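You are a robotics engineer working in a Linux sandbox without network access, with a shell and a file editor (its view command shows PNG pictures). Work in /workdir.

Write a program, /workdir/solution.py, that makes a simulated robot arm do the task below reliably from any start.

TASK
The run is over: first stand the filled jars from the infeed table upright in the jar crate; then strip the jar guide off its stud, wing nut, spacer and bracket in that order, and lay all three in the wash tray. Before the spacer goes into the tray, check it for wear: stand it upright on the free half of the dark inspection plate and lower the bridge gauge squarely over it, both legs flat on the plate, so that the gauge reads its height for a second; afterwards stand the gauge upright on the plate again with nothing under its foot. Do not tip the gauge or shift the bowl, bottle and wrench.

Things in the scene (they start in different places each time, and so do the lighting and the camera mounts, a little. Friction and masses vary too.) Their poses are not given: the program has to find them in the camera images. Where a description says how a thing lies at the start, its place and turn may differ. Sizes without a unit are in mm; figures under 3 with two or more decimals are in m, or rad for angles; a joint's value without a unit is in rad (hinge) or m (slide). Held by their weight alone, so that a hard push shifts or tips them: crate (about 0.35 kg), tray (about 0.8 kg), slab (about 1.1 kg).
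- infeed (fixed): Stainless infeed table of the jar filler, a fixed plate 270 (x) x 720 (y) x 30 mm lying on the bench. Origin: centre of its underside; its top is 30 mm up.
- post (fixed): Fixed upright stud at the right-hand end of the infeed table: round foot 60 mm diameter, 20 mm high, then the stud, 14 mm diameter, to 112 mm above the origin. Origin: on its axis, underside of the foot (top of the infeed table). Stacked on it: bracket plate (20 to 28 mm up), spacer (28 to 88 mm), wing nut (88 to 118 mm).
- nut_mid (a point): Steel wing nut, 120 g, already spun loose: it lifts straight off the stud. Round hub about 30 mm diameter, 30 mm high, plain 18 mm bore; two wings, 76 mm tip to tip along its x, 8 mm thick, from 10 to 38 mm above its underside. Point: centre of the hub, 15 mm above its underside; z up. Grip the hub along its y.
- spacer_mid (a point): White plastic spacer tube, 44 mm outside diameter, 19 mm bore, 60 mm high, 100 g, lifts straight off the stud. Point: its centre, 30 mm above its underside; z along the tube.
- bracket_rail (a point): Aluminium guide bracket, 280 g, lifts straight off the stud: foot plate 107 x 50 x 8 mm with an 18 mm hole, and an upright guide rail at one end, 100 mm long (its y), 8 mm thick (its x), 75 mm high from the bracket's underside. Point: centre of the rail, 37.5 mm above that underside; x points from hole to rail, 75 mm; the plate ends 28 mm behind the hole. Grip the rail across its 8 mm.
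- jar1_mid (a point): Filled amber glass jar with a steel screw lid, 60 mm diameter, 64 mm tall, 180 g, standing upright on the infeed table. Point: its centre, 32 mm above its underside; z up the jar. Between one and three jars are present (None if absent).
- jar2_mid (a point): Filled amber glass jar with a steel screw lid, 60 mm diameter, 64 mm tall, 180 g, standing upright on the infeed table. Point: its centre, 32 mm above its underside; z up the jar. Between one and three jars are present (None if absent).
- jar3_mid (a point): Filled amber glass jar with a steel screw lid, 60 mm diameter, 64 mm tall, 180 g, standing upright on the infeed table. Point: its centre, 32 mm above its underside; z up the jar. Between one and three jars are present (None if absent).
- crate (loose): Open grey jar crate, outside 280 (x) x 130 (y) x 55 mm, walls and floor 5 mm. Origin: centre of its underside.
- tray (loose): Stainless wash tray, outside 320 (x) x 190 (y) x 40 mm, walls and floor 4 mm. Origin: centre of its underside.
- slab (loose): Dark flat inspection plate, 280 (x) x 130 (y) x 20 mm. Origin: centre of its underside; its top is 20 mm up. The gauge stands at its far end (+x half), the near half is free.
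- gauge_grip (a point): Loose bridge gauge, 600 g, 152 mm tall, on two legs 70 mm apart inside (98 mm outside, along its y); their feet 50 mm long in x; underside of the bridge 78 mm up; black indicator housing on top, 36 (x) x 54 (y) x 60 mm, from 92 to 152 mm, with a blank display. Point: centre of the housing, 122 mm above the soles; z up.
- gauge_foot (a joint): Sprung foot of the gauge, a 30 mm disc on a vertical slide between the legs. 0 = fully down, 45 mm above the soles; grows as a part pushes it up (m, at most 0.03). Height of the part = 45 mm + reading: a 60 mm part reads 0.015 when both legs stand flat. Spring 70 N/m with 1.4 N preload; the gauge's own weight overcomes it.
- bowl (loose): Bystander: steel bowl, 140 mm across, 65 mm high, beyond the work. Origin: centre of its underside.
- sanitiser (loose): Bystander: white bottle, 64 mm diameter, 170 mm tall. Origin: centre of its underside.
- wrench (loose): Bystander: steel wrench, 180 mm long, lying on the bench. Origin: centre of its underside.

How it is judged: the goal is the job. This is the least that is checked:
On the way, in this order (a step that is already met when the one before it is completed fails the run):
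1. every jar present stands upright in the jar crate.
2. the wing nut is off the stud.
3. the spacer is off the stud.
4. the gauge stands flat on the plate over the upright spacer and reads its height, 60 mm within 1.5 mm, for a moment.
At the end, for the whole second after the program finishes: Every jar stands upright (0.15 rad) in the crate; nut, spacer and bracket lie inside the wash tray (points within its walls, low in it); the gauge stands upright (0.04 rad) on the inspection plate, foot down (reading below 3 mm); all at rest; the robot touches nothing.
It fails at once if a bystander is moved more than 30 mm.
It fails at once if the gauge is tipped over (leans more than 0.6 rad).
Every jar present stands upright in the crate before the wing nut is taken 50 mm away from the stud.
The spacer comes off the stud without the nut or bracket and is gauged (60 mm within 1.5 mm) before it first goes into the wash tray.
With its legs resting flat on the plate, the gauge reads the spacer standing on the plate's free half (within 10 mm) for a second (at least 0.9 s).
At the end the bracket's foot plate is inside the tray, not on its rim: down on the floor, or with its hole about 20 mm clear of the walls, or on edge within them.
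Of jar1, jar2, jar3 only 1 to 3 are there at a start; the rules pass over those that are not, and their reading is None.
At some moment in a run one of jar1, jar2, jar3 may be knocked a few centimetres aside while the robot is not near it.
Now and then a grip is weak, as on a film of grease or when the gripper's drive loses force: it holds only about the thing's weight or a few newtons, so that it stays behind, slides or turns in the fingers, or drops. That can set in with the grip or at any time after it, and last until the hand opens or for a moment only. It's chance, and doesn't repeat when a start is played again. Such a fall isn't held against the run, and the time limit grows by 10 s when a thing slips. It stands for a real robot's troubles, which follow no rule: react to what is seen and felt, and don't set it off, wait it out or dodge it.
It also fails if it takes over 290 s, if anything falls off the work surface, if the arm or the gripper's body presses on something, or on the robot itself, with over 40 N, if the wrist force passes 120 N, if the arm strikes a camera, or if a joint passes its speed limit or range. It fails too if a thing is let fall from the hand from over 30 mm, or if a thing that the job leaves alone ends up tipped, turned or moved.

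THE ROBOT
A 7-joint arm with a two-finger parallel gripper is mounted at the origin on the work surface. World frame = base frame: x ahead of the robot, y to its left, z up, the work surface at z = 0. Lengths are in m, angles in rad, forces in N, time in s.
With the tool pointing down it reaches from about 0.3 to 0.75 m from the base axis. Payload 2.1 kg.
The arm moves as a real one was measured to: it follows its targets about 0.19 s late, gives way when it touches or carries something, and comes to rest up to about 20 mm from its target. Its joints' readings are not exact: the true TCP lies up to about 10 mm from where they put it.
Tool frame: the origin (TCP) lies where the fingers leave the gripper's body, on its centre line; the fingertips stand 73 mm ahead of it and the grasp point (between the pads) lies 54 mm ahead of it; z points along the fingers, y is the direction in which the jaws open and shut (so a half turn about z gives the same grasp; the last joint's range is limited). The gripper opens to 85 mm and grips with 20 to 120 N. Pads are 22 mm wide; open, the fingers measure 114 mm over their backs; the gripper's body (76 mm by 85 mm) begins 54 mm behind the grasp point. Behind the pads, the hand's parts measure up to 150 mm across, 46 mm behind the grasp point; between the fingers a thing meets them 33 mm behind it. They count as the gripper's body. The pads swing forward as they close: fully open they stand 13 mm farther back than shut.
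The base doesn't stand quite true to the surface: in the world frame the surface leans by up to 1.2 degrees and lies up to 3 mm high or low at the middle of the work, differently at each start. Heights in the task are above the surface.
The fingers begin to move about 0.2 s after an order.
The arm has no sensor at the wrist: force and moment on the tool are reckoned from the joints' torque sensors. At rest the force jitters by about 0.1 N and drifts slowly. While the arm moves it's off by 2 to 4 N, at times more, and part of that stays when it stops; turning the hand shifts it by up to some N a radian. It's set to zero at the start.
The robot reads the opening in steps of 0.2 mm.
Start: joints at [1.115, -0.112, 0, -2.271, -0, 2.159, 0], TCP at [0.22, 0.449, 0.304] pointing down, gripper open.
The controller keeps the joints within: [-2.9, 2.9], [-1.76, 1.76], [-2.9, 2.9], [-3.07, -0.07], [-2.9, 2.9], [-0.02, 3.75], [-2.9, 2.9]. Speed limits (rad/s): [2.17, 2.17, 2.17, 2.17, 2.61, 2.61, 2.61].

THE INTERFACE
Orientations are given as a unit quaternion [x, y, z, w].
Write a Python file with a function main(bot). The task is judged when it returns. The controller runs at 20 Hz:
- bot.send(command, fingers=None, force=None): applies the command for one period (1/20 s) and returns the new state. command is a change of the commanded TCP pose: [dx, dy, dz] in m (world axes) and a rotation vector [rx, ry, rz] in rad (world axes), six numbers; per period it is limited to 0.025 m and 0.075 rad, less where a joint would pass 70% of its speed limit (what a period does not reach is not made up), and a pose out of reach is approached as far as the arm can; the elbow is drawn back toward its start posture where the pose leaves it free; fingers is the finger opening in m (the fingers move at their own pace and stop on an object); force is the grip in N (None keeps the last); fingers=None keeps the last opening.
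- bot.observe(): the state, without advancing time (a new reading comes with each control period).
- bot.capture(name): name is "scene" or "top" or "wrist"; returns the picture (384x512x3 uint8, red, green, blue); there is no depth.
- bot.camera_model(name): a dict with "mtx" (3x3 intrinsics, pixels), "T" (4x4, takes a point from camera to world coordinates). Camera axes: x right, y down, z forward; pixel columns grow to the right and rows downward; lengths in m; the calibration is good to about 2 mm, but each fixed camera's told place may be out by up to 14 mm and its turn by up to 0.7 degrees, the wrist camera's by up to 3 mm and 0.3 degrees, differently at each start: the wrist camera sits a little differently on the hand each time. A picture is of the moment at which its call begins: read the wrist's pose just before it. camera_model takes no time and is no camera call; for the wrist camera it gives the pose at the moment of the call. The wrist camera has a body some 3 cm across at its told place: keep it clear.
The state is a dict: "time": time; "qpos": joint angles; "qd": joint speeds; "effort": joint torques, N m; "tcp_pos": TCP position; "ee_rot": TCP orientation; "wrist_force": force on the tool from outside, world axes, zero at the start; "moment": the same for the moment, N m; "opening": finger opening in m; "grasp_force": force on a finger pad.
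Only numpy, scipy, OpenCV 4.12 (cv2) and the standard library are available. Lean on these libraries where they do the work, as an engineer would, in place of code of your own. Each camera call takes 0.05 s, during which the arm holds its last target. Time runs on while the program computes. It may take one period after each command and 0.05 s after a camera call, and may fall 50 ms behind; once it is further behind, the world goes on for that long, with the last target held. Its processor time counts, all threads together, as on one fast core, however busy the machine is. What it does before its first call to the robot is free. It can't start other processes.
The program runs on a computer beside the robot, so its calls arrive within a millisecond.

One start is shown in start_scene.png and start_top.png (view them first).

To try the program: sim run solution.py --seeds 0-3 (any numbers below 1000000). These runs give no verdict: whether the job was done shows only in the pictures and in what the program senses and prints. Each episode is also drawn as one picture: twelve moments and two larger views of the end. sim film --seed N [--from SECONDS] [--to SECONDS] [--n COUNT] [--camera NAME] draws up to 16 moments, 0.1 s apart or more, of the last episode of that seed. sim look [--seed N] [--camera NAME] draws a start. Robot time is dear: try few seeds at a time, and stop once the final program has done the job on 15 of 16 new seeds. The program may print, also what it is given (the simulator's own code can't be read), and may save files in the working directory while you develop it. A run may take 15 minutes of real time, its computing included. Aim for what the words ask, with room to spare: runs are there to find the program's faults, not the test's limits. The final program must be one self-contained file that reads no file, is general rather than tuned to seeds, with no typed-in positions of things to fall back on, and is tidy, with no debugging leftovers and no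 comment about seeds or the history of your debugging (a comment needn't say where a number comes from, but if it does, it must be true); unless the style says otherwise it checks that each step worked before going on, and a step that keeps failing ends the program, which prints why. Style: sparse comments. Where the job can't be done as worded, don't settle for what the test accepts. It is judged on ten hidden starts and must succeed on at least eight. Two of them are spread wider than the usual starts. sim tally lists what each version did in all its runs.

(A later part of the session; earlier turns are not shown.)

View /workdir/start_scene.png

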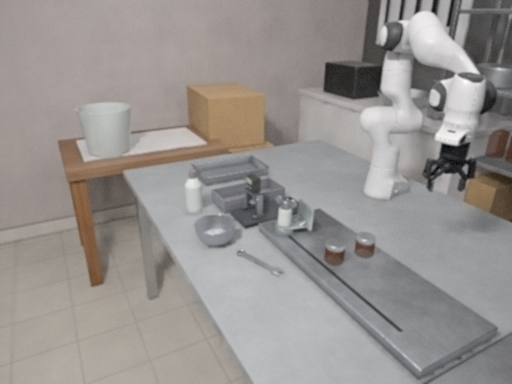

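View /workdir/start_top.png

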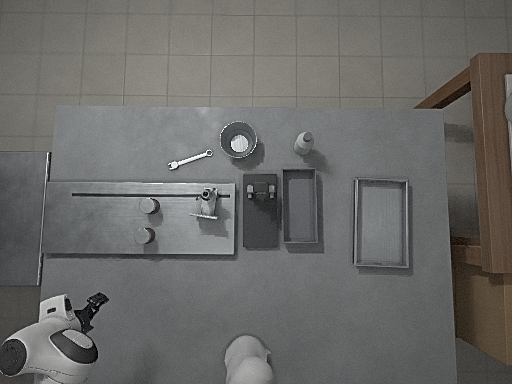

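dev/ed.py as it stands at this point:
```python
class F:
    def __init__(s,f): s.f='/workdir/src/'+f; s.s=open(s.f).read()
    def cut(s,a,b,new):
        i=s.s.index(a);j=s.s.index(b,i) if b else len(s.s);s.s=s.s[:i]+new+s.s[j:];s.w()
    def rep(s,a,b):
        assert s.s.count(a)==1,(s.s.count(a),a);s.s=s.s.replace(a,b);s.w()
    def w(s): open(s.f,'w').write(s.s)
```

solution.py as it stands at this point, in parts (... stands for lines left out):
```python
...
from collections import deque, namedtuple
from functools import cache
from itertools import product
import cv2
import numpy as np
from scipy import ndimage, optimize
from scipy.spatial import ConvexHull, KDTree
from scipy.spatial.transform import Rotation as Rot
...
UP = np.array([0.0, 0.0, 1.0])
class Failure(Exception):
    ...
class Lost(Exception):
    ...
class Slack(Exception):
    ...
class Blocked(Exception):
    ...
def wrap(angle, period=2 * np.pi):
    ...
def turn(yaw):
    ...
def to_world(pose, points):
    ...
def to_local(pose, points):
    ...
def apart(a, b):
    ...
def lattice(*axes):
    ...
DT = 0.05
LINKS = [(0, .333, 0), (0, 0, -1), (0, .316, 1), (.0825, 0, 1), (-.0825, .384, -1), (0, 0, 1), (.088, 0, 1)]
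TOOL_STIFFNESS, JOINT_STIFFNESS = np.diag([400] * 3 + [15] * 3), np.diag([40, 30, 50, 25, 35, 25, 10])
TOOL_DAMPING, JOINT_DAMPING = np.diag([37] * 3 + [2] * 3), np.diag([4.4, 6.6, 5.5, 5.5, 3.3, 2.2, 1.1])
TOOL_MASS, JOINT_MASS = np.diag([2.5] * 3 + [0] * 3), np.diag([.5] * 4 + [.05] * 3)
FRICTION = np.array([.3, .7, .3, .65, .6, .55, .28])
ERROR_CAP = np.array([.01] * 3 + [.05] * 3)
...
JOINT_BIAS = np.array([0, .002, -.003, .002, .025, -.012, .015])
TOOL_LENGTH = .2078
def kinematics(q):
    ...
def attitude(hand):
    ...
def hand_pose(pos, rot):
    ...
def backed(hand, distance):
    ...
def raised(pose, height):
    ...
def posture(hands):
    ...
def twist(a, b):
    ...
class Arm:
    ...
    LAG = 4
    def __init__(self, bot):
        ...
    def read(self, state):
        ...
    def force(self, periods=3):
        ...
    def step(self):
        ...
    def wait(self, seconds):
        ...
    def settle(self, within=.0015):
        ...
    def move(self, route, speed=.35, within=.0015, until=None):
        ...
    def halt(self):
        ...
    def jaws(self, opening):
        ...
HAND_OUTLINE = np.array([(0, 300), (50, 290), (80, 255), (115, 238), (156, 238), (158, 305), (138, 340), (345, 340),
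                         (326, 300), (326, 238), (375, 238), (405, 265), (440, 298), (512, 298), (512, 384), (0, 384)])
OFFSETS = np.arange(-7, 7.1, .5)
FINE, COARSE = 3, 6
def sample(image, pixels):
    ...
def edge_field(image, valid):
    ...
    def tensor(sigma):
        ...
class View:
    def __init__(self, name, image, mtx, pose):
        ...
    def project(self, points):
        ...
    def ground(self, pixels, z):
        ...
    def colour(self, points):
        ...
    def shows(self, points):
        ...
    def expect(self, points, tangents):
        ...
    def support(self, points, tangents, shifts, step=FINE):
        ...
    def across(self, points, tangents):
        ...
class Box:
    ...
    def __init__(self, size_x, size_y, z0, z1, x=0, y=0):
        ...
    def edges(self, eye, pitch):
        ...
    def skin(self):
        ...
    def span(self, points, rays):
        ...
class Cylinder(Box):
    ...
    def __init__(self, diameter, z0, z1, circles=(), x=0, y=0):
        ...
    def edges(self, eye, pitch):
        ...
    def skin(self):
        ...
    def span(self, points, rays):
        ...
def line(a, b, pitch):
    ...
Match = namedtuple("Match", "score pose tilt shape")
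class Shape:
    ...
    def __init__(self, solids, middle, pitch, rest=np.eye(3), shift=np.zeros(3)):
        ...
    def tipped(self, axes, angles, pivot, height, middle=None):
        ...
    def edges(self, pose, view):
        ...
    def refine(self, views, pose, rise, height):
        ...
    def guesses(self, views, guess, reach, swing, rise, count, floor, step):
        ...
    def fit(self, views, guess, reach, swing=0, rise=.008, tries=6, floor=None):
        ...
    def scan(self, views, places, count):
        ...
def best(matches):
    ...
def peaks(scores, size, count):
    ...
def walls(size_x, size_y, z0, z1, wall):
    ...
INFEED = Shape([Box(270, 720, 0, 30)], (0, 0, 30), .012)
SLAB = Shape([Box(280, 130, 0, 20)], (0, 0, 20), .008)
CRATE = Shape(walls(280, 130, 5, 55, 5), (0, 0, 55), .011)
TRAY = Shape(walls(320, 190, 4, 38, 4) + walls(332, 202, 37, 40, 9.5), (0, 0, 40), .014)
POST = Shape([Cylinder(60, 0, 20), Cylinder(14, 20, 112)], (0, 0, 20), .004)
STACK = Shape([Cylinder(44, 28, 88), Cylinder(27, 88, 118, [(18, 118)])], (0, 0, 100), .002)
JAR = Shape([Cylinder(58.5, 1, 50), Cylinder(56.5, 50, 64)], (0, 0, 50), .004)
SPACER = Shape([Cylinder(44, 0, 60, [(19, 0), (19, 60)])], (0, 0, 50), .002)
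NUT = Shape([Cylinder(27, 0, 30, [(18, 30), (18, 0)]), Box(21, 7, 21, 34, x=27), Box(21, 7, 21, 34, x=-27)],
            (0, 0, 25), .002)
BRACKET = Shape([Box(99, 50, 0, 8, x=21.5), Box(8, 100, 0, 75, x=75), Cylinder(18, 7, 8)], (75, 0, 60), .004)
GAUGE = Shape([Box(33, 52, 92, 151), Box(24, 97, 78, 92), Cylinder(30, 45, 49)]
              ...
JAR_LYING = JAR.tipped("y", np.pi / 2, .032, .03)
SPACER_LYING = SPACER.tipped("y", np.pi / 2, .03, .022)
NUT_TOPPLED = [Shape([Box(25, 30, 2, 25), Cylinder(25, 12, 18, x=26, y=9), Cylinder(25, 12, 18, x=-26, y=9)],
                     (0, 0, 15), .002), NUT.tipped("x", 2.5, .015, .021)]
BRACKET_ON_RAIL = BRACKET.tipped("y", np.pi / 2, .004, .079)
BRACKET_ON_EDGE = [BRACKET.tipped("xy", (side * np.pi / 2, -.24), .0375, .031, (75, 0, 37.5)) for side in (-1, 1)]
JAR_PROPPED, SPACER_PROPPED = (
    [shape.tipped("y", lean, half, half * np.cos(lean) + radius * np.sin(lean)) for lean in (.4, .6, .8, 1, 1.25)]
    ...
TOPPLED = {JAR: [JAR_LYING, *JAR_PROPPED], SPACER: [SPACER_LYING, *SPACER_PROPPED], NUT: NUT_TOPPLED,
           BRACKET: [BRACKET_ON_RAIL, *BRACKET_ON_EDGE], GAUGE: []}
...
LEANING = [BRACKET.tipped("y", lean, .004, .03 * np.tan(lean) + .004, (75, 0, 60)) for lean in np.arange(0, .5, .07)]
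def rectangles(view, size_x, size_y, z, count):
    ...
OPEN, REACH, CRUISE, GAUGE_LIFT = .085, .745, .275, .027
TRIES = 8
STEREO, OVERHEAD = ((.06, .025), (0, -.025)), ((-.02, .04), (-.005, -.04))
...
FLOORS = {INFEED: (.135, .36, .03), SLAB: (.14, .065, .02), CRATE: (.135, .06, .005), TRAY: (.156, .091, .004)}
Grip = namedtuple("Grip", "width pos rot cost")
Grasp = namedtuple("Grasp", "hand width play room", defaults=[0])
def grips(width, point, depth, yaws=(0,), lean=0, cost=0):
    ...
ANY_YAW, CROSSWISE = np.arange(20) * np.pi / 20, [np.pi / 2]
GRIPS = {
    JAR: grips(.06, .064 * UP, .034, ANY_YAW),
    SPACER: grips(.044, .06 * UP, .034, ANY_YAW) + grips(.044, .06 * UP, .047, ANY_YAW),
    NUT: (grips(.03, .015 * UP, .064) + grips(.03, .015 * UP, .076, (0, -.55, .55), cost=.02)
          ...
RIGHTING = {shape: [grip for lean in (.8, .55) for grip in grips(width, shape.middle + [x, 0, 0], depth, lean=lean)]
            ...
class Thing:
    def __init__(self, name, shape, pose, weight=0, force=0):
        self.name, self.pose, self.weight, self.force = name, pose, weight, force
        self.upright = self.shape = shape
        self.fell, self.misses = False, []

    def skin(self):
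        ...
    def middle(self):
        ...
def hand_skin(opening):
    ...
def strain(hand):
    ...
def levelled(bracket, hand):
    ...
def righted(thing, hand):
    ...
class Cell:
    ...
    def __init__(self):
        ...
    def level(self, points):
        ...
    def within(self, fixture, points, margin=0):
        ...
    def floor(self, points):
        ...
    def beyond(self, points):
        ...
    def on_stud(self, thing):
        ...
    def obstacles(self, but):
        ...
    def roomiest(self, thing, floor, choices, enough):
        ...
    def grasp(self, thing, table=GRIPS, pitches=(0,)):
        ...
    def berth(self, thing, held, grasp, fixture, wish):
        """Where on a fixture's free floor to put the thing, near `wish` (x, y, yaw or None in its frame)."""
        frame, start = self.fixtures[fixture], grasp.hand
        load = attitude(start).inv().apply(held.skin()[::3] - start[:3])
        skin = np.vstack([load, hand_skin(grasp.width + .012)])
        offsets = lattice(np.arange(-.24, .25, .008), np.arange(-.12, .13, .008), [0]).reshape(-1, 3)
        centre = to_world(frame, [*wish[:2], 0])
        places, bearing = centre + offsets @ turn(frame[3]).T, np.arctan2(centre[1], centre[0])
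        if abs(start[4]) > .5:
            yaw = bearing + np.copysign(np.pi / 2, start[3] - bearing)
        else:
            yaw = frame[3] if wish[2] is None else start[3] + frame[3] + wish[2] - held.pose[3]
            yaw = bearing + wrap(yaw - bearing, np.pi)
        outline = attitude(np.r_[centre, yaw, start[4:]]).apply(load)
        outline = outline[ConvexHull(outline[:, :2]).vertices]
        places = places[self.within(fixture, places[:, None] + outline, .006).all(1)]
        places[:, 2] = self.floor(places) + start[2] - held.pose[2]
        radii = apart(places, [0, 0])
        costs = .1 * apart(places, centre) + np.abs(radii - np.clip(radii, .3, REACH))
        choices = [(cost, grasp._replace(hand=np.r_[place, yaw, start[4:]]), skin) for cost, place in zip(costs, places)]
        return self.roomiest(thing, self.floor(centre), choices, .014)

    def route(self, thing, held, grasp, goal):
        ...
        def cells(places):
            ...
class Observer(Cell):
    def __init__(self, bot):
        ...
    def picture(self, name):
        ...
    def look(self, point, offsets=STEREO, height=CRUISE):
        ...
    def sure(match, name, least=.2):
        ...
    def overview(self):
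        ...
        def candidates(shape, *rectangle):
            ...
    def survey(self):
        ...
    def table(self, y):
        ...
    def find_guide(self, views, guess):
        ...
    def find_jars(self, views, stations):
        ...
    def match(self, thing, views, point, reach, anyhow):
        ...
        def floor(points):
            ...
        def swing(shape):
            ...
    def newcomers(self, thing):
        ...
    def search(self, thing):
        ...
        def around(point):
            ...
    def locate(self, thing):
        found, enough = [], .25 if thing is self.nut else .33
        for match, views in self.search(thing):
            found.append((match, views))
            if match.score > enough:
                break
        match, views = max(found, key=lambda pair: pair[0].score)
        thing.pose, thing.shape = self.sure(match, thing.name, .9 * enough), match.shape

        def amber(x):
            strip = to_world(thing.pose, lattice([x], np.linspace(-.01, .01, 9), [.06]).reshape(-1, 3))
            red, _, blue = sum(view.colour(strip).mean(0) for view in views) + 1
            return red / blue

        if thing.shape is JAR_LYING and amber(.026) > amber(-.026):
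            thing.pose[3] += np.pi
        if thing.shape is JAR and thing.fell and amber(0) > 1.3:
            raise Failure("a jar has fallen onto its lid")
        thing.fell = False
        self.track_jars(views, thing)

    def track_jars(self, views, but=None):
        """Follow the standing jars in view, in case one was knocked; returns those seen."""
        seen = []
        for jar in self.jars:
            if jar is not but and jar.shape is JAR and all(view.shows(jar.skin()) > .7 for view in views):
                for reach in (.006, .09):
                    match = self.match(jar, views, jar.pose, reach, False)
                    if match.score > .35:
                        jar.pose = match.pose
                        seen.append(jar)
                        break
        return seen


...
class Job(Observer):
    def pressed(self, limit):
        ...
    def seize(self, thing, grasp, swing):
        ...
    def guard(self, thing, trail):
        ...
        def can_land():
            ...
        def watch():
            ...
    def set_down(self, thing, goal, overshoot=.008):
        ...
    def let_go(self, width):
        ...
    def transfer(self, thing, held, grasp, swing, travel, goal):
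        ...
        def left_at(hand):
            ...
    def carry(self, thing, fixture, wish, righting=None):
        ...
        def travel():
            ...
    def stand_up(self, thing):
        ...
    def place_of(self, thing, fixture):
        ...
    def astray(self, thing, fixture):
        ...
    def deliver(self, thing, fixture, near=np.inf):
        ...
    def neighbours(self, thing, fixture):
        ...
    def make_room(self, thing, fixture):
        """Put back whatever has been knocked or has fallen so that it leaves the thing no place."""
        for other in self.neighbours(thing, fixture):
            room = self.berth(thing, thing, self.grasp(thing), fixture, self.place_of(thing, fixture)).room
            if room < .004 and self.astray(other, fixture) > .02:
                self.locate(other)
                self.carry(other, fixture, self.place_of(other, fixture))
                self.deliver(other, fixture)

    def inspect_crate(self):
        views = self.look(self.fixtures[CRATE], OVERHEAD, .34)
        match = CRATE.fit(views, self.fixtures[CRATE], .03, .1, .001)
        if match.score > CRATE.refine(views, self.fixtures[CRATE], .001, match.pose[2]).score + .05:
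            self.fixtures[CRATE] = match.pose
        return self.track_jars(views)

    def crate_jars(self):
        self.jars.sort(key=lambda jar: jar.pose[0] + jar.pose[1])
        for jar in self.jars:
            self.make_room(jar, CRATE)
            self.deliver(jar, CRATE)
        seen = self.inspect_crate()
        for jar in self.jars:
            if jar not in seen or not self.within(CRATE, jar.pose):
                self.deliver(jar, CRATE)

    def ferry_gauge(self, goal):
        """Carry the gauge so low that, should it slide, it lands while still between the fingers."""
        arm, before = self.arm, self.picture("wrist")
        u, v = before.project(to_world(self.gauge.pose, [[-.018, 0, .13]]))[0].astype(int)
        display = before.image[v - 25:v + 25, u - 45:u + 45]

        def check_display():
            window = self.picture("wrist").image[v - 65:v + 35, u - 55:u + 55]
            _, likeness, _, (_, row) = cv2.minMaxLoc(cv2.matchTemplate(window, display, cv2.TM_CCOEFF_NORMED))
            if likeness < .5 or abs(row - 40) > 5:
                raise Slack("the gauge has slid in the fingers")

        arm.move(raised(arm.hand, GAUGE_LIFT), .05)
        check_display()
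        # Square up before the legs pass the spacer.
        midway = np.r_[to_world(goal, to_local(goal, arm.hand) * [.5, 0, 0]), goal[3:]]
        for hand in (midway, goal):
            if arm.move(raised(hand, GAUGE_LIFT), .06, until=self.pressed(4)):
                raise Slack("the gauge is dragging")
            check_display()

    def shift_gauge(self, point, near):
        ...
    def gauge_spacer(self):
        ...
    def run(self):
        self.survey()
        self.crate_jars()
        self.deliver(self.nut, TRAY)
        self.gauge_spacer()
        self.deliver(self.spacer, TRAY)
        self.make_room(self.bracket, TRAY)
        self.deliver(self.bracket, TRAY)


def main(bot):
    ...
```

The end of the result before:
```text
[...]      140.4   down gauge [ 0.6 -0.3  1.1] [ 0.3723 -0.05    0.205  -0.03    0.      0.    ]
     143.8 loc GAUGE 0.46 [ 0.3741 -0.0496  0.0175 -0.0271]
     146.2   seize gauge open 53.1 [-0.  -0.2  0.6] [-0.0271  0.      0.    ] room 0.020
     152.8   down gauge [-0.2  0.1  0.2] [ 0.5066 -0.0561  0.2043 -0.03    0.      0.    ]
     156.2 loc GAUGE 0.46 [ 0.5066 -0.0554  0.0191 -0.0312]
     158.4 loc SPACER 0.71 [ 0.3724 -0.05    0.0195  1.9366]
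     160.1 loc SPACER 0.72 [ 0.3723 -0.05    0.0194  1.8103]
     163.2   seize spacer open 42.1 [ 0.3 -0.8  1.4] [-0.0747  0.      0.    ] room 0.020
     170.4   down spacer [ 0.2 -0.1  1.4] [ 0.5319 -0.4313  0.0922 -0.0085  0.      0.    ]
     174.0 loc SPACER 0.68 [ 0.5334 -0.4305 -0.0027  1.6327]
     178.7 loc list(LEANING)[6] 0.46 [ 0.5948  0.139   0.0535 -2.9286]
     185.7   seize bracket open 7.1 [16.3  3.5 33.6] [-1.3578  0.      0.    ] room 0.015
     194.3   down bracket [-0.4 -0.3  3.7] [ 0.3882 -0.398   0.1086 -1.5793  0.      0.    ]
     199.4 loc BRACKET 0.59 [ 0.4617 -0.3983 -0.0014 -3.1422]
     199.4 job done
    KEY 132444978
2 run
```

```bash
cd /workdir; python3 - <<'E'
import sys;sys.path.insert(0,'dev')
from ed import F
c=F('c_task.py')
c.rep("        load = attitude(start).inv().apply(held.skin()[::3] - start[:3])\n","        lowered = np.vstack([held.skin()[i::3] + z * UP for i, z in enumerate((0, .002, .01))])\n        load = attitude(start).inv().apply(lowered - start[:3])\n")
c.rep("if room < .004 and self.astray","if room < .005 and self.astray")
c.cut("    def inspect_crate","    def crate_jars",'''    def inspect(self, fixture, things):
        """Look once more at all the things together, and deliver again any that is not seen in place."""
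        views = self.look(self.fixtures[fixture], OVERHEAD, .34)
        for thing in things:
            match = self.match(thing, views, thing.pose, .01, False)
            if match.score < thing.convincing or not self.within(fixture, match.pose):
                self.deliver(thing, fixture)

''')
c.cut("        seen = self.inspect_crate()","\n    def ferry_gauge","        self.inspect(CRATE, self.jars)\n")
c.rep("        self.deliver(self.bracket, TRAY)\n","        self.deliver(self.bracket, TRAY)\n        self.inspect(TRAY, (self.nut, self.spacer, self.bracket))\n")
c.rep("        self.fell, self.misses = False, []\n","        self.convincing = .25 if shape is NUT else .33\n        self.fell, self.misses = False, []\n")
c.rep("found, enough = [], .25 if thing is self.nut else .33","found = []");c.rep("match.score > enough","match.score > thing.convincing");c.rep(".9 * enough",".9 * thing.convincing")
c.rep("; returns those seen.\"\"\"\n        seen = []\n",".\"\"\"\n");c.rep("                        seen.append(jar)\n","");c.rep("        return seen\n","");c.rep("views, but=None","views, but")
E
cat src/*.py > solution.py; awk 'length>120{print FILENAME":"FNR": "length}' solution.py; wc -l solution.py; sed -n '/- planning/,$p' solution.py
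```

```text
solution.py:559: 124
solution.py:590: 121
solution.py:676: 121
solution.py:924: 121
1151 solution.py
# ---------------------------------------------------------------- planning

OPEN, REACH, CRUISE, GAUGE_LIFT = .085, .745, .275, .027
TRIES = 8
STEREO, OVERHEAD = ((.06, .025), (0, -.025)), ((-.02, .04), (-.005, -.04))
# Half length, half width and height of the surface that each fixture offers.
FLOORS = {INFEED: (.135, .36, .03), SLAB: (.14, .065, .02), CRATE: (.135, .06, .005), TRAY: (.156, .091, .004)}
Grip = namedtuple("Grip", "width pos rot cost")
Grasp = namedtuple("Grasp", "hand width play room", defaults=[0])


def grips(width, point, depth, yaws=(0,), lean=0, cost=0):
    """Grips in a shape's frame, the TCP `depth` behind a point."""
    tilt = Rot.from_euler("y", lean)
    return [Grip(width, point + depth * tilt.apply(UP), tilt * Rot.from_euler("xz", [np.pi, yaw + half_turn]), cost)
            for yaw in yaws for half_turn in (0, np.pi)]


ANY_YAW, CROSSWISE = np.arange(20) * np.pi / 20, [np.pi / 2]
GRIPS = {
    JAR: grips(.06, .064 * UP, .034, ANY_YAW),
    SPACER: grips(.044, .06 * UP, .034, ANY_YAW) + grips(.044, .06 * UP, .047, ANY_YAW),
    NUT: (grips(.03, .015 * UP, .064) + grips(.03, .015 * UP, .076, (0, -.55, .55), cost=.02)
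          + grips(.008, [.028, 0, .024], .065, cost=.021) + grips(.008, [-.028, 0, .024], .065, cost=.021)
          + grips(.076, .024 * UP, .053, CROSSWISE, cost=.025)),
    BRACKET: grips(.008, BRACKET.middle, .051, CROSSWISE),
    GAUGE: grips(.054, .152 * UP, .034),
    **{shape: grips(width, shape.middle, .057) + grips(length, shape.middle, .058, CROSSWISE)
       + [grip for x in (-.018, .018) for grip in grips(width, shape.middle + [x, 0, 0], .057, cost=.01)]
       for shape, width, length in ((JAR_LYING, .06, .064), (SPACER_LYING, .044, .06))},
    **{shape: grips(width, [.012 * shape.rest[0, 2], 0, 2 * shape.middle[2]], .027)
       for shapes, width in ((JAR_PROPPED, .06), (SPACER_PROPPED, .044)) for shape in shapes},
    BRACKET_ON_RAIL: grips(.008, .107 * UP, .032, CROSSWISE),
    **{shape: grips(.034, .015 * UP, .063) + grips(.075, .015 * UP, .052, CROSSWISE, cost=.02)
       + [grip for x in (-.028, .028) for grip in grips(.027, [x, y, .015], .063, (0, -.5, .5), cost=.015)]
       for shape, y in zip(NUT_TOPPLED, (.009, -.005))},
    **{shape: grips(.008, shape.middle, .085, CROSSWISE, -.24) for shape in BRACKET_ON_EDGE},
    **{shape: grips(.008 + .02 * shape.rest[0, 2], shape.middle, .051, CROSSWISE) for shape in LEANING},
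}
# Slanted grips from which a lying cylinder can be swung upright.
RIGHTING = {shape: [grip for lean in (.8, .55) for grip in grips(width, shape.middle + [x, 0, 0], depth, lean=lean)]
            for shape, width, x, depth in ((JAR_LYING, .06, .016, .059), (SPACER_LYING, .044, .012, .061))}


class Thing:
    def __init__(self, name, shape, pose, weight=0, force=0):
        self.name, self.pose, self.weight, self.force = name, pose, weight, force
        self.upright = self.shape = shape
        self.convincing = .25 if shape is NUT else .33
        self.fell, self.misses = False, []

    def skin(self):
        return to_world(self.pose, self.shape.skin)

    def middle(self):
        return to_world(self.pose, self.shape.middle)


@cache
def hand_skin(opening):
    """Points on the fingers, gripper body and camera, in the tool frame."""
    half = 500 * min(opening, OPEN)
    tip = 16 + 57 * np.sqrt(1 - (half / 57 - .09) ** 2)
    solids = [Box(76, 85, -4, 0), Box(76, 85, -54, -50), Box(40, 126 + half / 2, 5, 18), Box(36, 36, -88, -52, x=-69, y=-7)]
    for side in (-1, 1):
        solids += [Box(22, 14, tip - 30, tip, y=side * (half + 7)), Box(30, 26, 18, tip - 33, y=side * (half + 13))]
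    return np.vstack([solid.skin() for solid in solids])[::3]


def strain(hand):
    """How far a hand pose lies outside the arm's comfortable range."""
    wrist = backed(hand, TOOL_LENGTH)
    radius, wound = np.hypot(*wrist[:2]), abs(hand[3] - np.arctan2(wrist[1], wrist[0]))
    elbow, flexion = posture(hand)
    return max(0, radius - REACH) + .2 * max(0, wound - 2.3) + .5 * max(0, flexion - 2.88, -3 - elbow)


def levelled(bracket, hand):
    """Hand poses that lift the leaning bracket's rail until it is level, and the bracket as it is then."""
    lean, hole = np.arcsin(bracket.shape.rest[0, 2]), raised(bracket.pose, bracket.shape.shift[2])
    arc = to_world(hole, Rot.from_euler("y", np.linspace(lean, 0, 6)).apply(BRACKET.middle))
    return [np.r_[hand[:3] + point - arc[0], hand[3:]] for point in arc], Thing(bracket.name, BRACKET, hole)


def righted(thing, hand):
    """Hand poses that swing a lying cylinder upright, and the thing as it is then."""
    centre = thing.middle()
    tipping = turn(thing.pose[3]) @ [0, np.pi / 2, 0]
    # The hand ends up leaning sideways, which keeps the wrist out of its singularity.
    veer = wrap(np.arctan2(centre[1], centre[0]) + np.pi / 2 - hand[3], np.pi)
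    path = []
    for share in np.linspace(0, 1, 9):
        swing = Rot.from_rotvec(share * veer * UP) * Rot.from_rotvec(-share * tipping)
        path.append(hand_pose(raised(centre, .08) + swing.apply(hand[:3] - centre), swing * attitude(hand)))
    return path, Thing(thing.name, thing.upright, raised(thing.pose, .08 + thing.shape.middle[2] + thing.shape.shift[0]))


class Cell:
    """What is known of the work cell, and the plans that follow from it."""

    def __init__(self):
        self.fixtures, self.things, self.jars, self.plane = {}, [], [], np.zeros(3)
        self.nut = self.spacer = self.bracket = self.gauge = None

    def level(self, points):
        return self.plane[0] + points[..., :2] @ self.plane[1:]

    def within(self, fixture, points, margin=0):
        local = to_local(self.fixtures[fixture], points)
        return (np.abs(local[..., :2]) < np.subtract(FLOORS[fixture][:2], margin)).all(-1)

    def floor(self, points):
        return self.level(points) + np.max([FLOORS[f][2] * self.within(f, points) for f in FLOORS], 0)

    def beyond(self, points):
        """Bystanders may stand anywhere behind the fixtures."""
        ends = sorted(tuple(to_world(self.fixtures[f], [x, side * y, 0])[1::-1])
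                      for f, (x, y, _) in FLOORS.items() for side in (-1, 1))
        return points[..., 0] > np.interp(points[..., 1], *np.transpose(ends))

    def on_stud(self, thing):
        return thing.upright in (NUT, SPACER, BRACKET) and apart(thing.pose, self.fixtures[POST]) < .015

    def obstacles(self, but):
        return np.vstack([to_world(pose, shape.skin) for shape, pose in self.fixtures.items()]
                         + [thing.skin() for thing in self.things if thing is not but])

    def roomiest(self, thing, floor, choices, enough):
        """Of (cost, grasp, points in the tool frame), the one with the best clearance less cost."""
        points = self.obstacles(thing)
        tree = KDTree(points[points[:, 2] > floor + .012])
        merit, chosen = -np.inf, None
        for cost, grasp, skin in sorted(choices, key=lambda choice: choice[0]):
            if enough - cost <= merit:
                break
            gaps = tree.query(attitude(grasp.hand).apply(skin) + grasp.hand[:3], distance_upper_bound=enough)[0]
            room = min(enough, gaps.min())
            value = room - cost - 5 * max(0, .006 - room) - 1e-4 * np.sum(gaps < .005)
            if value > merit:
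                merit, chosen = value, grasp._replace(room=room)
        return chosen

    def grasp(self, thing, table=GRIPS, pitches=(0,)):
        choices = []
        for grip, pitch in product(table[thing.shape], pitches):
            rot = Rot.from_euler("z", thing.pose[3]) * grip.rot
            pads = to_world(thing.pose, grip.pos) + .06 * rot.apply(UP)
            hand = backed(hand_pose(pads, rot * Rot.from_euler("y", pitch)), .06)
            cost = grip.cost + .003 * max(abs(hand[3]), 3 * hand[3] - 1.2) + .02 * abs(pitch) + strain(hand)
            cost += .015 * sum(np.allclose(hand, miss, atol=[.01] * 3 + [.2] * 3) for miss in thing.misses)
            for play, penalty in ((.026, 0), (.012, .009)):
                skin = hand_skin(grip.width + play)
                swept = np.vstack([hand_skin(grip.width), skin, *(skin[::2] - back * UP for back in (.03, .06, .1))])
                choices.append((cost + penalty, Grasp(hand, grip.width, play), swept))
        grasp = self.roomiest(thing, thing.pose[2], choices, .02)
        cramped = grasp.room < .004 or posture(grasp.hand)[0] < -3
        if cramped and table is GRIPS and len(pitches) == 1 and thing is not self.gauge and not self.on_stud(thing):
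            return self.grasp(thing, table, (0, -.25, .25, -.45, .45))
        return grasp

    def berth(self, thing, held, grasp, fixture, wish):
        """Where on a fixture's free floor to put the thing, near `wish` (x, y, yaw or None in its frame)."""
        frame, start = self.fixtures[fixture], grasp.hand
        lowered = np.vstack([held.skin()[i::3] + z * UP for i, z in enumerate((0, .002, .01))])
        load = attitude(start).inv().apply(lowered - start[:3])
        skin = np.vstack([load, hand_skin(grasp.width + .012)])
        offsets = lattice(np.arange(-.24, .25, .008), np.arange(-.12, .13, .008), [0]).reshape(-1, 3)
        centre = to_world(frame, [*wish[:2], 0])
        places, bearing = centre + offsets @ turn(frame[3]).T, np.arctan2(centre[1], centre[0])
        if abs(start[4]) > .5:
            yaw = bearing + np.copysign(np.pi / 2, start[3] - bearing)
        else:
            yaw = frame[3] if wish[2] is None else start[3] + frame[3] + wish[2] - held.pose[3]
            yaw = bearing + wrap(yaw - bearing, np.pi)
        outline = attitude(np.r_[centre, yaw, start[4:]]).apply(load)
        outline = outline[ConvexHull(outline[:, :2]).vertices]
        places = places[self.within(fixture, places[:, None] + outline, .006).all(1)]
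        places[:, 2] = self.floor(places) + start[2] - held.pose[2]
        radii = apart(places, [0, 0])
        costs = .1 * apart(places, centre) + np.abs(radii - np.clip(radii, .3, REACH))
        choices = [(cost, grasp._replace(hand=np.r_[place, yaw, start[4:]]), skin) for cost, place in zip(costs, places)]
        return self.roomiest(thing, self.floor(centre), choices, .014)

    def route(self, thing, held, grasp, goal):
        """Hand poses that carry the thing low and, where possible, over open ground."""
        def cells(places):
            return tuple((places[..., axis] / .005 + 240).astype(int) for axis in (0, 1))

        start = grasp.hand
        # Jars may have been knocked anywhere in the crate.
        points = np.vstack([self.obstacles(thing), to_world(self.fixtures[CRATE], Box(270, 120, 68, 69).skin())])
        chart = np.full((480, 480), self.level(start))
        np.maximum.at(chart, cells(points), points[:, 2])
        chart = cv2.morphologyEx(chart, cv2.MORPH_CLOSE, np.ones((3, 3)))
        uneven = (cv2.morphologyEx(chart, cv2.MORPH_GRADIENT, np.ones((17, 17))) > .012) | (chart > .045)
        chart = cv2.dilate(chart, cv2.getStructuringElement(cv2.MORPH_ELLIPSE, (11, 11)))
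        body = to_local(start, np.vstack([held.skin(), attitude(start).apply(hand_skin(grasp.width)) + start[:3]])[::5])
        options = []
        for lane in [None, *np.arange(.33, max(start[0], goal[0]), .04)]:
            for shares in ((0, 1), (.25, 1), (0, .75), (.25, .75)):
                corners = np.array([start[:2], *([lane, start[1] + (goal[1] - start[1]) * share]
                                                 for share in shares if lane), goal[:2]])
                run = np.r_[0, np.cumsum(apart(corners[1:], corners[:-1]) + 1e-6)]
                u = np.linspace(0, 1, int(run[-1] / .01) + 2)
                x, y = (np.interp(u * run[-1], run, axis) for axis in corners.T)
                yaw = start[3] + u * (goal[3] - start[3])
                swept = (x + 1j * y)[:, None] + np.outer(np.exp(1j * yaw), body @ [1, 1j, 0])
                swept = np.dstack([swept.real, swept.imag])
                z = (chart[cells(swept)] - body[:, 2]).max(1) + .025
                z = ndimage.maximum_filter1d(ndimage.grey_closing(z, 15), 5)
                poses = np.c_[x, y, z, yaw, np.tile(start[4:], (len(u), 1))]
                hazard = (.03 * uneven[cells(poses)] + .05 * (apart(poses, self.gauge.pose) < .15)
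                          + .2 * self.beyond(swept).any(1))
                options.append((run[-1] + 3 * z.max() + 8 * z.mean() + hazard.sum(), poses))
        return min(options, key=lambda option: option[0])[1]


# ---------------------------------------------------------------- looking

class Observer(Cell):
    def __init__(self, bot):
        super().__init__()
        self.bot, self.arm = bot, Arm(bot)
        self.home, self.top = self.arm.hand, self.picture("top")

    def picture(self, name):
        model = self.bot.camera_model(name)
        pose = model["T"]
        if name == "wrist":
            q = self.bot.observe()["qpos"]
            pose = kinematics(q + JOINT_BIAS)[0] @ np.linalg.inv(kinematics(q)[0]) @ pose
        return View(name, self.bot.capture(name), model["mtx"], pose)

    def look(self, point, offsets=STEREO, height=CRUISE):
        views = []
        for offset in sorted(offsets, key=lambda offset: apart(point[:2] + offset, self.arm.hand)):
            xy = point[:2] + offset
            xy *= np.clip(np.hypot(*xy), .3, REACH - .4 * (height - CRUISE)) / np.hypot(*xy)
            self.arm.fingers = OPEN
            self.arm.move(np.r_[xy, self.level(xy) + height, 0, 0, 0], .4, within=.003)
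            if np.linalg.norm(self.arm.pos - self.arm.hand[:3]) > .04:
                raise Failure("the arm does not follow its path")
            views.append(self.picture("wrist"))
        return views

    @staticmethod
    def sure(match, name, least=.2):
        if match.score < least:
            raise Failure(f"cannot make out the {name}")
        return match.pose

    def overview(self):
        """Rough poses of the fixtures from the top camera."""
        def candidates(shape, *rectangle):
            matches = [shape.refine([self.top], pose, 0, 0) for pose in rectangles(self.top, *rectangle)]
            matches = [m for m in matches if not any(self.within(f, m.pose, -.035) for f in self.fixtures)]
            if not matches:
                raise Failure("the top camera does not show the infeed, plate, tray and crate")
            return matches

        near_half = lattice(np.linspace(-.11, 0, 8), np.linspace(-.04, .04, 6), [.02]).reshape(-1, 3)
        self.fixtures[INFEED] = best(candidates(INFEED, .27, .72, .03, 3)).pose
        self.fixtures[SLAB] = max(candidates(SLAB, .28, .13, .02, 8), key=lambda m: m.score - np.log(
            np.percentile(self.top.colour(to_world(m.pose, near_half)), 75))).pose
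        self.fixtures[TRAY] = best(candidates(TRAY, .325, .195, .04, 6)).pose
        self.fixtures[CRATE] = best(candidates(CRATE, .275, .125, .055, 10)).pose
< truncated lines 272-356 >
...)) - .15, 0), (0, 0), 6)
        places = self.top.ground(peaks(fresh, 25, 25)[:, ::-1], .04)
        return [p for p in places if .25 < np.hypot(*p[:2]) < .8 and p[0] > .15 and apart(p, self.home) > .15
                and all(apart(p, other.middle()) > .05 for other in self.things if other is not thing)][:3]

    def search(self, thing):
        """Yields (match, views) from ever wider searches."""
        def around(point):
            views = self.look(point, ((.01, .035), (-.005, -.035)), .32)
            match = self.match(thing, views, point, {GAUGE: .06, BRACKET: .11}.get(thing.upright, .17), True)
            views = self.look(to_world(match.pose, match.shape.middle))
            return self.match(thing, views, match.pose, .025, True), views

        if not thing.fell:
            views = self.look(thing.middle())
            yield self.match(thing, views, thing.pose, .02, False), views
            if thing.shape is JAR:
                yield self.match(thing, views, thing.pose, .09, False), views
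        yield around(thing.pose)
        print(f"searching for the {thing.name}")
        yield from map(around, self.newcomers(thing))

    def locate(self, thing):
        found = []
        for match, views in self.search(thing):
            found.append((match, views))
            if match.score > thing.convincing:
                break
        match, views = max(found, key=lambda pair: pair[0].score)
        thing.pose, thing.shape = self.sure(match, thing.name, .9 * thing.convincing), match.shape

        def amber(x):
            strip = to_world(thing.pose, lattice([x], np.linspace(-.01, .01, 9), [.06]).reshape(-1, 3))
            red, _, blue = sum(view.colour(strip).mean(0) for view in views) + 1
            return red / blue

        if thing.shape is JAR_LYING and amber(.026) > amber(-.026):
            thing.pose[3] += np.pi
        if thing.shape is JAR and thing.fell and amber(0) > 1.3:
            raise Failure("a jar has fallen onto its lid")
        thing.fell = False
        self.track_jars(views, thing)

    def track_jars(self, views, but):
        """Follow the standing jars in view, in case one was knocked."""
        for jar in self.jars:
            if jar is not but and jar.shape is JAR and all(view.shows(jar.skin()) > .7 for view in views):
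                for reach in (.006, .09):
                    match = self.match(jar, views, jar.pose, reach, False)
                    if match.score > .35:
                        jar.pose = match.pose
                        break


# ---------------------------------------------------------------- the job

class Job(Observer):
    def pressed(self, limit):
        """A test for the upward force on the hand having grown by `limit` from now."""
        base = self.arm.force(6)[2]
        return lambda: self.arm.force()[2] - base > limit

    def seize(self, thing, grasp, swing):
        arm, hand, leaning = self.arm, grasp.hand, thing.shape in LEANING
        near = backed(hand, .06)
        arm.fingers, arm.grip = min(OPEN, grasp.width + grasp.play), 25 if leaning else thing.force
        arm.move(np.r_[near[:2], arm.hand[2], hand[3:]], within=.003)
        speed = .16 if grasp.room > .005 and grasp.play > .02 else .06
        arm.move([near, hand], speed, until=self.pressed(9))
        if np.linalg.norm(arm.pos - hand[:3]) > .007:
            raise Lost(f"the hand stopped short of the {thing.name}")
        arm.jaws(0)
        arm.halt()
        if leaning:
            arm.move([pose for pose in swing[:-1] if pose[2] > arm.pos[2]] + swing[-1:], .05, within=.003)
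            arm.grip = thing.force
            arm.jaws(0)
            arm.halt()
        if abs(arm.opening + .001 - (.008 if leaning else grasp.width)) > (.012 if thing.shape in NUT_TOPPLED else .003):
            raise Lost(f"the fingers closed to {1000 * arm.opening:.0f} mm on the {thing.name}")

    def guard(self, thing, trail):
        """A check for every period of a carry; `trail` gathers the hand's poses while the grip is whole."""
        arm, obstacles = self.arm, self.obstacles(thing)[::3]
        obstacles = obstacles[~self.within(INFEED, obstacles, .005) | (obstacles[:, 2] > self.floor(obstacles) + .008)]
        opening, force, squeeze = arm.opening, arm.force(), deque([thing.force], maxlen=12)
        trail.append(arm.hand)

        def can_land():
            if apart(arm.pos, trail[0]) < .004 and apart(arm.hand, trail[0]) < .004:
                return True
            around = obstacles[apart(obstacles, arm.hand) < (.12 if thing is self.bracket else .07)]
            return abs(arm.hand[4]) < .1 and np.all(np.abs(around[:, 2] - self.floor(arm.hand)) < .008)

        def watch():
            squeeze.append(arm.state["grasp_force"])
            whole = arm.opening > opening - .003 and squeeze[-1] > .1
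            if whole:
                trail.append(hand_pose(arm.pos, arm.rot))
            if arm.opening < .0025 or max(squeeze) < .1:
                raise Lost(f"the {thing.name} slipped out of the fingers")
            if np.linalg.norm(arm.force() - force) > 25:
                raise Blocked(f"the {thing.name} is snagged")
            if whole and max(squeeze[-1], squeeze[-2]) < thing.force / 4 and can_land():
                raise Slack(f"the grip on the {thing.name} has gone weak")
        return watch

    def set_down(self, thing, goal, overshoot=.008):
        """Lower until the thing stands on something; returns how far above the goal that is."""
        arm = self.arm
        arm.wait(.15)
        integral = arm.integral[2]
        struck, touched = self.pressed(6 + thing.weight / 2), self.pressed(3.5 + thing.weight / 2)
        if arm.hand[2] > goal[2] + .01:
            arm.move(raised(goal, .01), .1, within=.003, until=struck)
        arm.move(raised(goal, -overshoot), .025, within=0, until=touched)
        arm.integral[2] = integral
        return arm.pos[2] - goal[2]

    def let_go(self, width):
        arm = self.arm
        arm.watch, arm.load = None, 0
        arm.halt()
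        arm.jaws(min(OPEN, max(width, arm.opening) + .014) if arm.opening > .0025 else 0)
        clear = backed(arm.hand, .05)
        arm.move([clear, raised(clear, max(0, self.level(clear) + CRUISE - clear[2]))], .25, within=0)

    def transfer(self, thing, held, grasp, swing, travel, goal):
        """Pick up, carry and set down; notes where the thing went and returns the kind of trouble met, if any."""
        arm, trail, start, outcome = self.arm, [], ([grasp.hand] + swing)[-1], None

        def left_at(hand):
            thing.pose = np.r_[to_world(hand, to_local(start, held.pose)), held.pose[3] + hand[3] - start[3]]
            thing.shape = held.shape

        try:
            self.seize(thing, grasp, swing)
            arm.watch, arm.load = self.guard(thing, trail), thing.weight
            travel()
            if self.set_down(thing, goal) > .04:
                raise Blocked(f"the place for the {thing.name} is taken")
            left_at(arm.hand)
        except (Lost, Slack, Blocked) as trouble:
            print(trouble)
            outcome, arm.watch = type(trouble), None
            if outcome is Blocked:
                arm.halt()
                arm.move([arm.hand] + [hand for hand in trail[::-1] if np.abs(hand - trail[0])[:3].max() > .02], .15)
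                self.set_down(thing, trail[0], .002)
            elif outcome is Slack:
                lift = 0 if apart(arm.hand, trail[0]) < .004 else self.floor(arm.hand) - held.pose[2]
                self.set_down(thing, np.r_[arm.hand[:2], trail[0][2] + lift, arm.hand[3:]], .002)
                left_at(arm.hand)
            elif trail:
                left_at(trail[-1])
            else:
                thing.misses.append(grasp.hand)
            thing.fell = outcome is Lost
        self.let_go(grasp.width)
        return outcome

    def carry(self, thing, fixture, wish, righting=None):
        """With a righting grasp, a lying cylinder is swung upright on the way."""
        grasp, swing, held = righting or self.grasp(thing), [], thing
        if righting or thing.shape in LEANING:
            swing, held = (righted if righting else levelled)(thing, grasp.hand)
        start = grasp._replace(hand=swing[-1]) if swing else grasp
        goal = self.berth(thing, held, start, fixture, wish).hand
        arm, route = self.arm, self.route(thing, held, start, goal)

        def travel():
            if righting:
                arm.move(swing, .12, within=.003)
            arm.move(raised(arm.hand, route[0][2] - arm.hand[2]), .08 if self.on_stud(thing) else .13, within=.003)
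            arm.move(route, .25)

        return self.transfer(thing, held, grasp, swing, travel, goal)

    def stand_up(self, thing):
        """Stand a lying cylinder on the free part of the infeed; if it lies awkwardly, first lay it there."""
        spot, infeed = (-.06, .04), self.fixtures[INFEED]
        x, y, _ = to_world(infeed, [*spot, 0])
        wish = (*spot, np.arctan2(y, x) + np.pi / 2 - infeed[3])
        for end in {JAR_LYING: [0], SPACER_LYING: [0, np.pi]}.get(thing.shape, []):
            thing.pose[3] += end
            grasp = self.grasp(thing, RIGHTING)
            if grasp.room > .004 and max(map(strain, [grasp.hand] + righted(thing, grasp.hand)[0])) < .01:
                return self.carry(thing, INFEED, wish, grasp)
        return self.carry(thing, INFEED, wish)

    def place_of(self, thing, fixture):
        """The wished (x, y, yaw or None) in the fixture's frame; the crate is filled from its far end."""
        if fixture is CRATE:
            return -.088 + .08 * self.jars[::-1].index(thing), 0, None
        if fixture is SLAB:
            return -.065, 0, None
        return {NUT: (.06, .04, 0), SPACER: (.04, -.04, None), BRACKET: (-.12, 0, np.pi)}[thing.upright]

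    def astray(self, thing, fixture):
        return apart(to_local(self.fixtures[fixture], thing.pose), self.place_of(thing, fixture)[:2])

    def deliver(self, thing, fixture, near=np.inf):
        """Repeat until the thing is seen on the fixture, within `near` of its place."""
        for attempt in range(TRIES + 1):
            self.locate(thing)
            toppled = thing.shape in TOPPLED[thing.upright] and fixture is not TRAY
            if not toppled and self.within(fixture, thing.skin(), -.004).all() and self.astray(thing, fixture) < near:
                return
            if attempt == TRIES:
                raise Failure(f"the {thing.name} is still not in its place after {attempt} tries")
            if toppled:
                self.stand_up(thing)
            elif self.carry(thing, fixture, self.place_of(thing, fixture)) is Blocked and near == np.inf:
                for other in self.neighbours(thing, fixture):
                    self.locate(other)
                self.make_room(thing, fixture)

    def neighbours(self, thing, fixture):
        return [other for other in self.things if other is not thing and self.within(fixture, other.pose)]

    def make_room(self, thing, fixture):
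        """Put back whatever has been knocked or has fallen so that it leaves the thing no place."""
        for other in self.neighbours(thing, fixture):
            room = self.berth(thing, thing, self.grasp(thing), fixture, self.place_of(thing, fixture)).room
            if room < .005 and self.astray(other, fixture) > .02:
                self.locate(other)
                self.carry(other, fixture, self.place_of(other, fixture))
                self.deliver(other, fixture)

    def inspect(self, fixture, things):
        """Look once more at all the things together, and deliver again any that is not seen in place."""
        views = self.look(self.fixtures[fixture], OVERHEAD, .34)
        for thing in things:
            match = self.match(thing, views, thing.pose, .01, False)
            if match.score < thing.convincing or not self.within(fixture, match.pose):
                self.deliver(thing, fixture)

    def crate_jars(self):
        self.jars.sort(key=lambda jar: jar.pose[0] + jar.pose[1])
        for jar in self.jars:
            self.make_room(jar, CRATE)
            self.deliver(jar, CRATE)
        self.inspect(CRATE, self.jars)

    def ferry_gauge(self, goal):
        """Carry the gauge so low that, should it slide, it lands while still between the fingers."""
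        arm, before = self.arm, self.picture("wrist")
        u, v = before.project(to_world(self.gauge.pose, [[-.018, 0, .13]]))[0].astype(int)
        display = before.image[v - 25:v + 25, u - 45:u + 45]

        def check_display():
            window = self.picture("wrist").image[v - 65:v + 35, u - 55:u + 55]
            _, likeness, _, (_, row) = cv2.minMaxLoc(cv2.matchTemplate(window, display, cv2.TM_CCOEFF_NORMED))
            if likeness < .5 or abs(row - 40) > 5:
                raise Slack("the gauge has slid in the fingers")

        arm.move(raised(arm.hand, GAUGE_LIFT), .05)
        check_display()
        # Square up before the legs pass the spacer.
        midway = np.r_[to_world(goal, to_local(goal, arm.hand) * [.5, 0, 0]), goal[3:]]
        for hand in (midway, goal):
            if arm.move(raised(hand, GAUGE_LIFT), .06, until=self.pressed(4)):
                raise Slack("the gauge is dragging")
            check_display()

    def shift_gauge(self, point, near):
        """Repeat until the gauge is seen standing free within `near` of a point on the plate."""
        gauge, yaw = self.gauge, self.fixtures[SLAB][3]
        for _ in range(5):
            grasp = self.grasp(gauge)
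            goal = np.r_[point[:2], grasp.hand[2] + self.level(point) - self.level(grasp.hand), yaw, 0, 0]
            self.transfer(gauge, gauge, grasp, [], lambda: self.ferry_gauge(goal), goal)
            self.locate(gauge)
            if apart(gauge.pose, point) < near and self.within(SLAB, gauge.skin()).all():
                return
        raise Failure("the gauge does not come to stand where it should")

    def gauge_spacer(self):
        for _ in range(3):
            self.deliver(self.spacer, SLAB, .013)
            self.locate(self.gauge)
            self.shift_gauge(self.spacer.pose, .008)
            read_at = self.gauge.pose
            self.shift_gauge(to_world(self.fixtures[SLAB], [.07, 0, 0]), .025)
            self.locate(self.spacer)
            if self.spacer.shape is SPACER and apart(self.spacer.pose, read_at) < .01:
                return
        raise Failure("the spacer does not stay under the gauge")

    def run(self):
        self.survey()
        self.crate_jars()
        self.deliver(self.nut, TRAY)
        self.gauge_spacer()
        self.deliver(self.spacer, TRAY)
        self.make_room(self.bracket, TRAY)
        self.deliver(self.bracket, TRAY)
        self.inspect(TRAY, (self.nut, self.spacer, self.bracket))


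def main(bot):
    try:
        Job(bot).run()
        print("job done")
    except Failure as failure:
        print("stopped:", failure)
```

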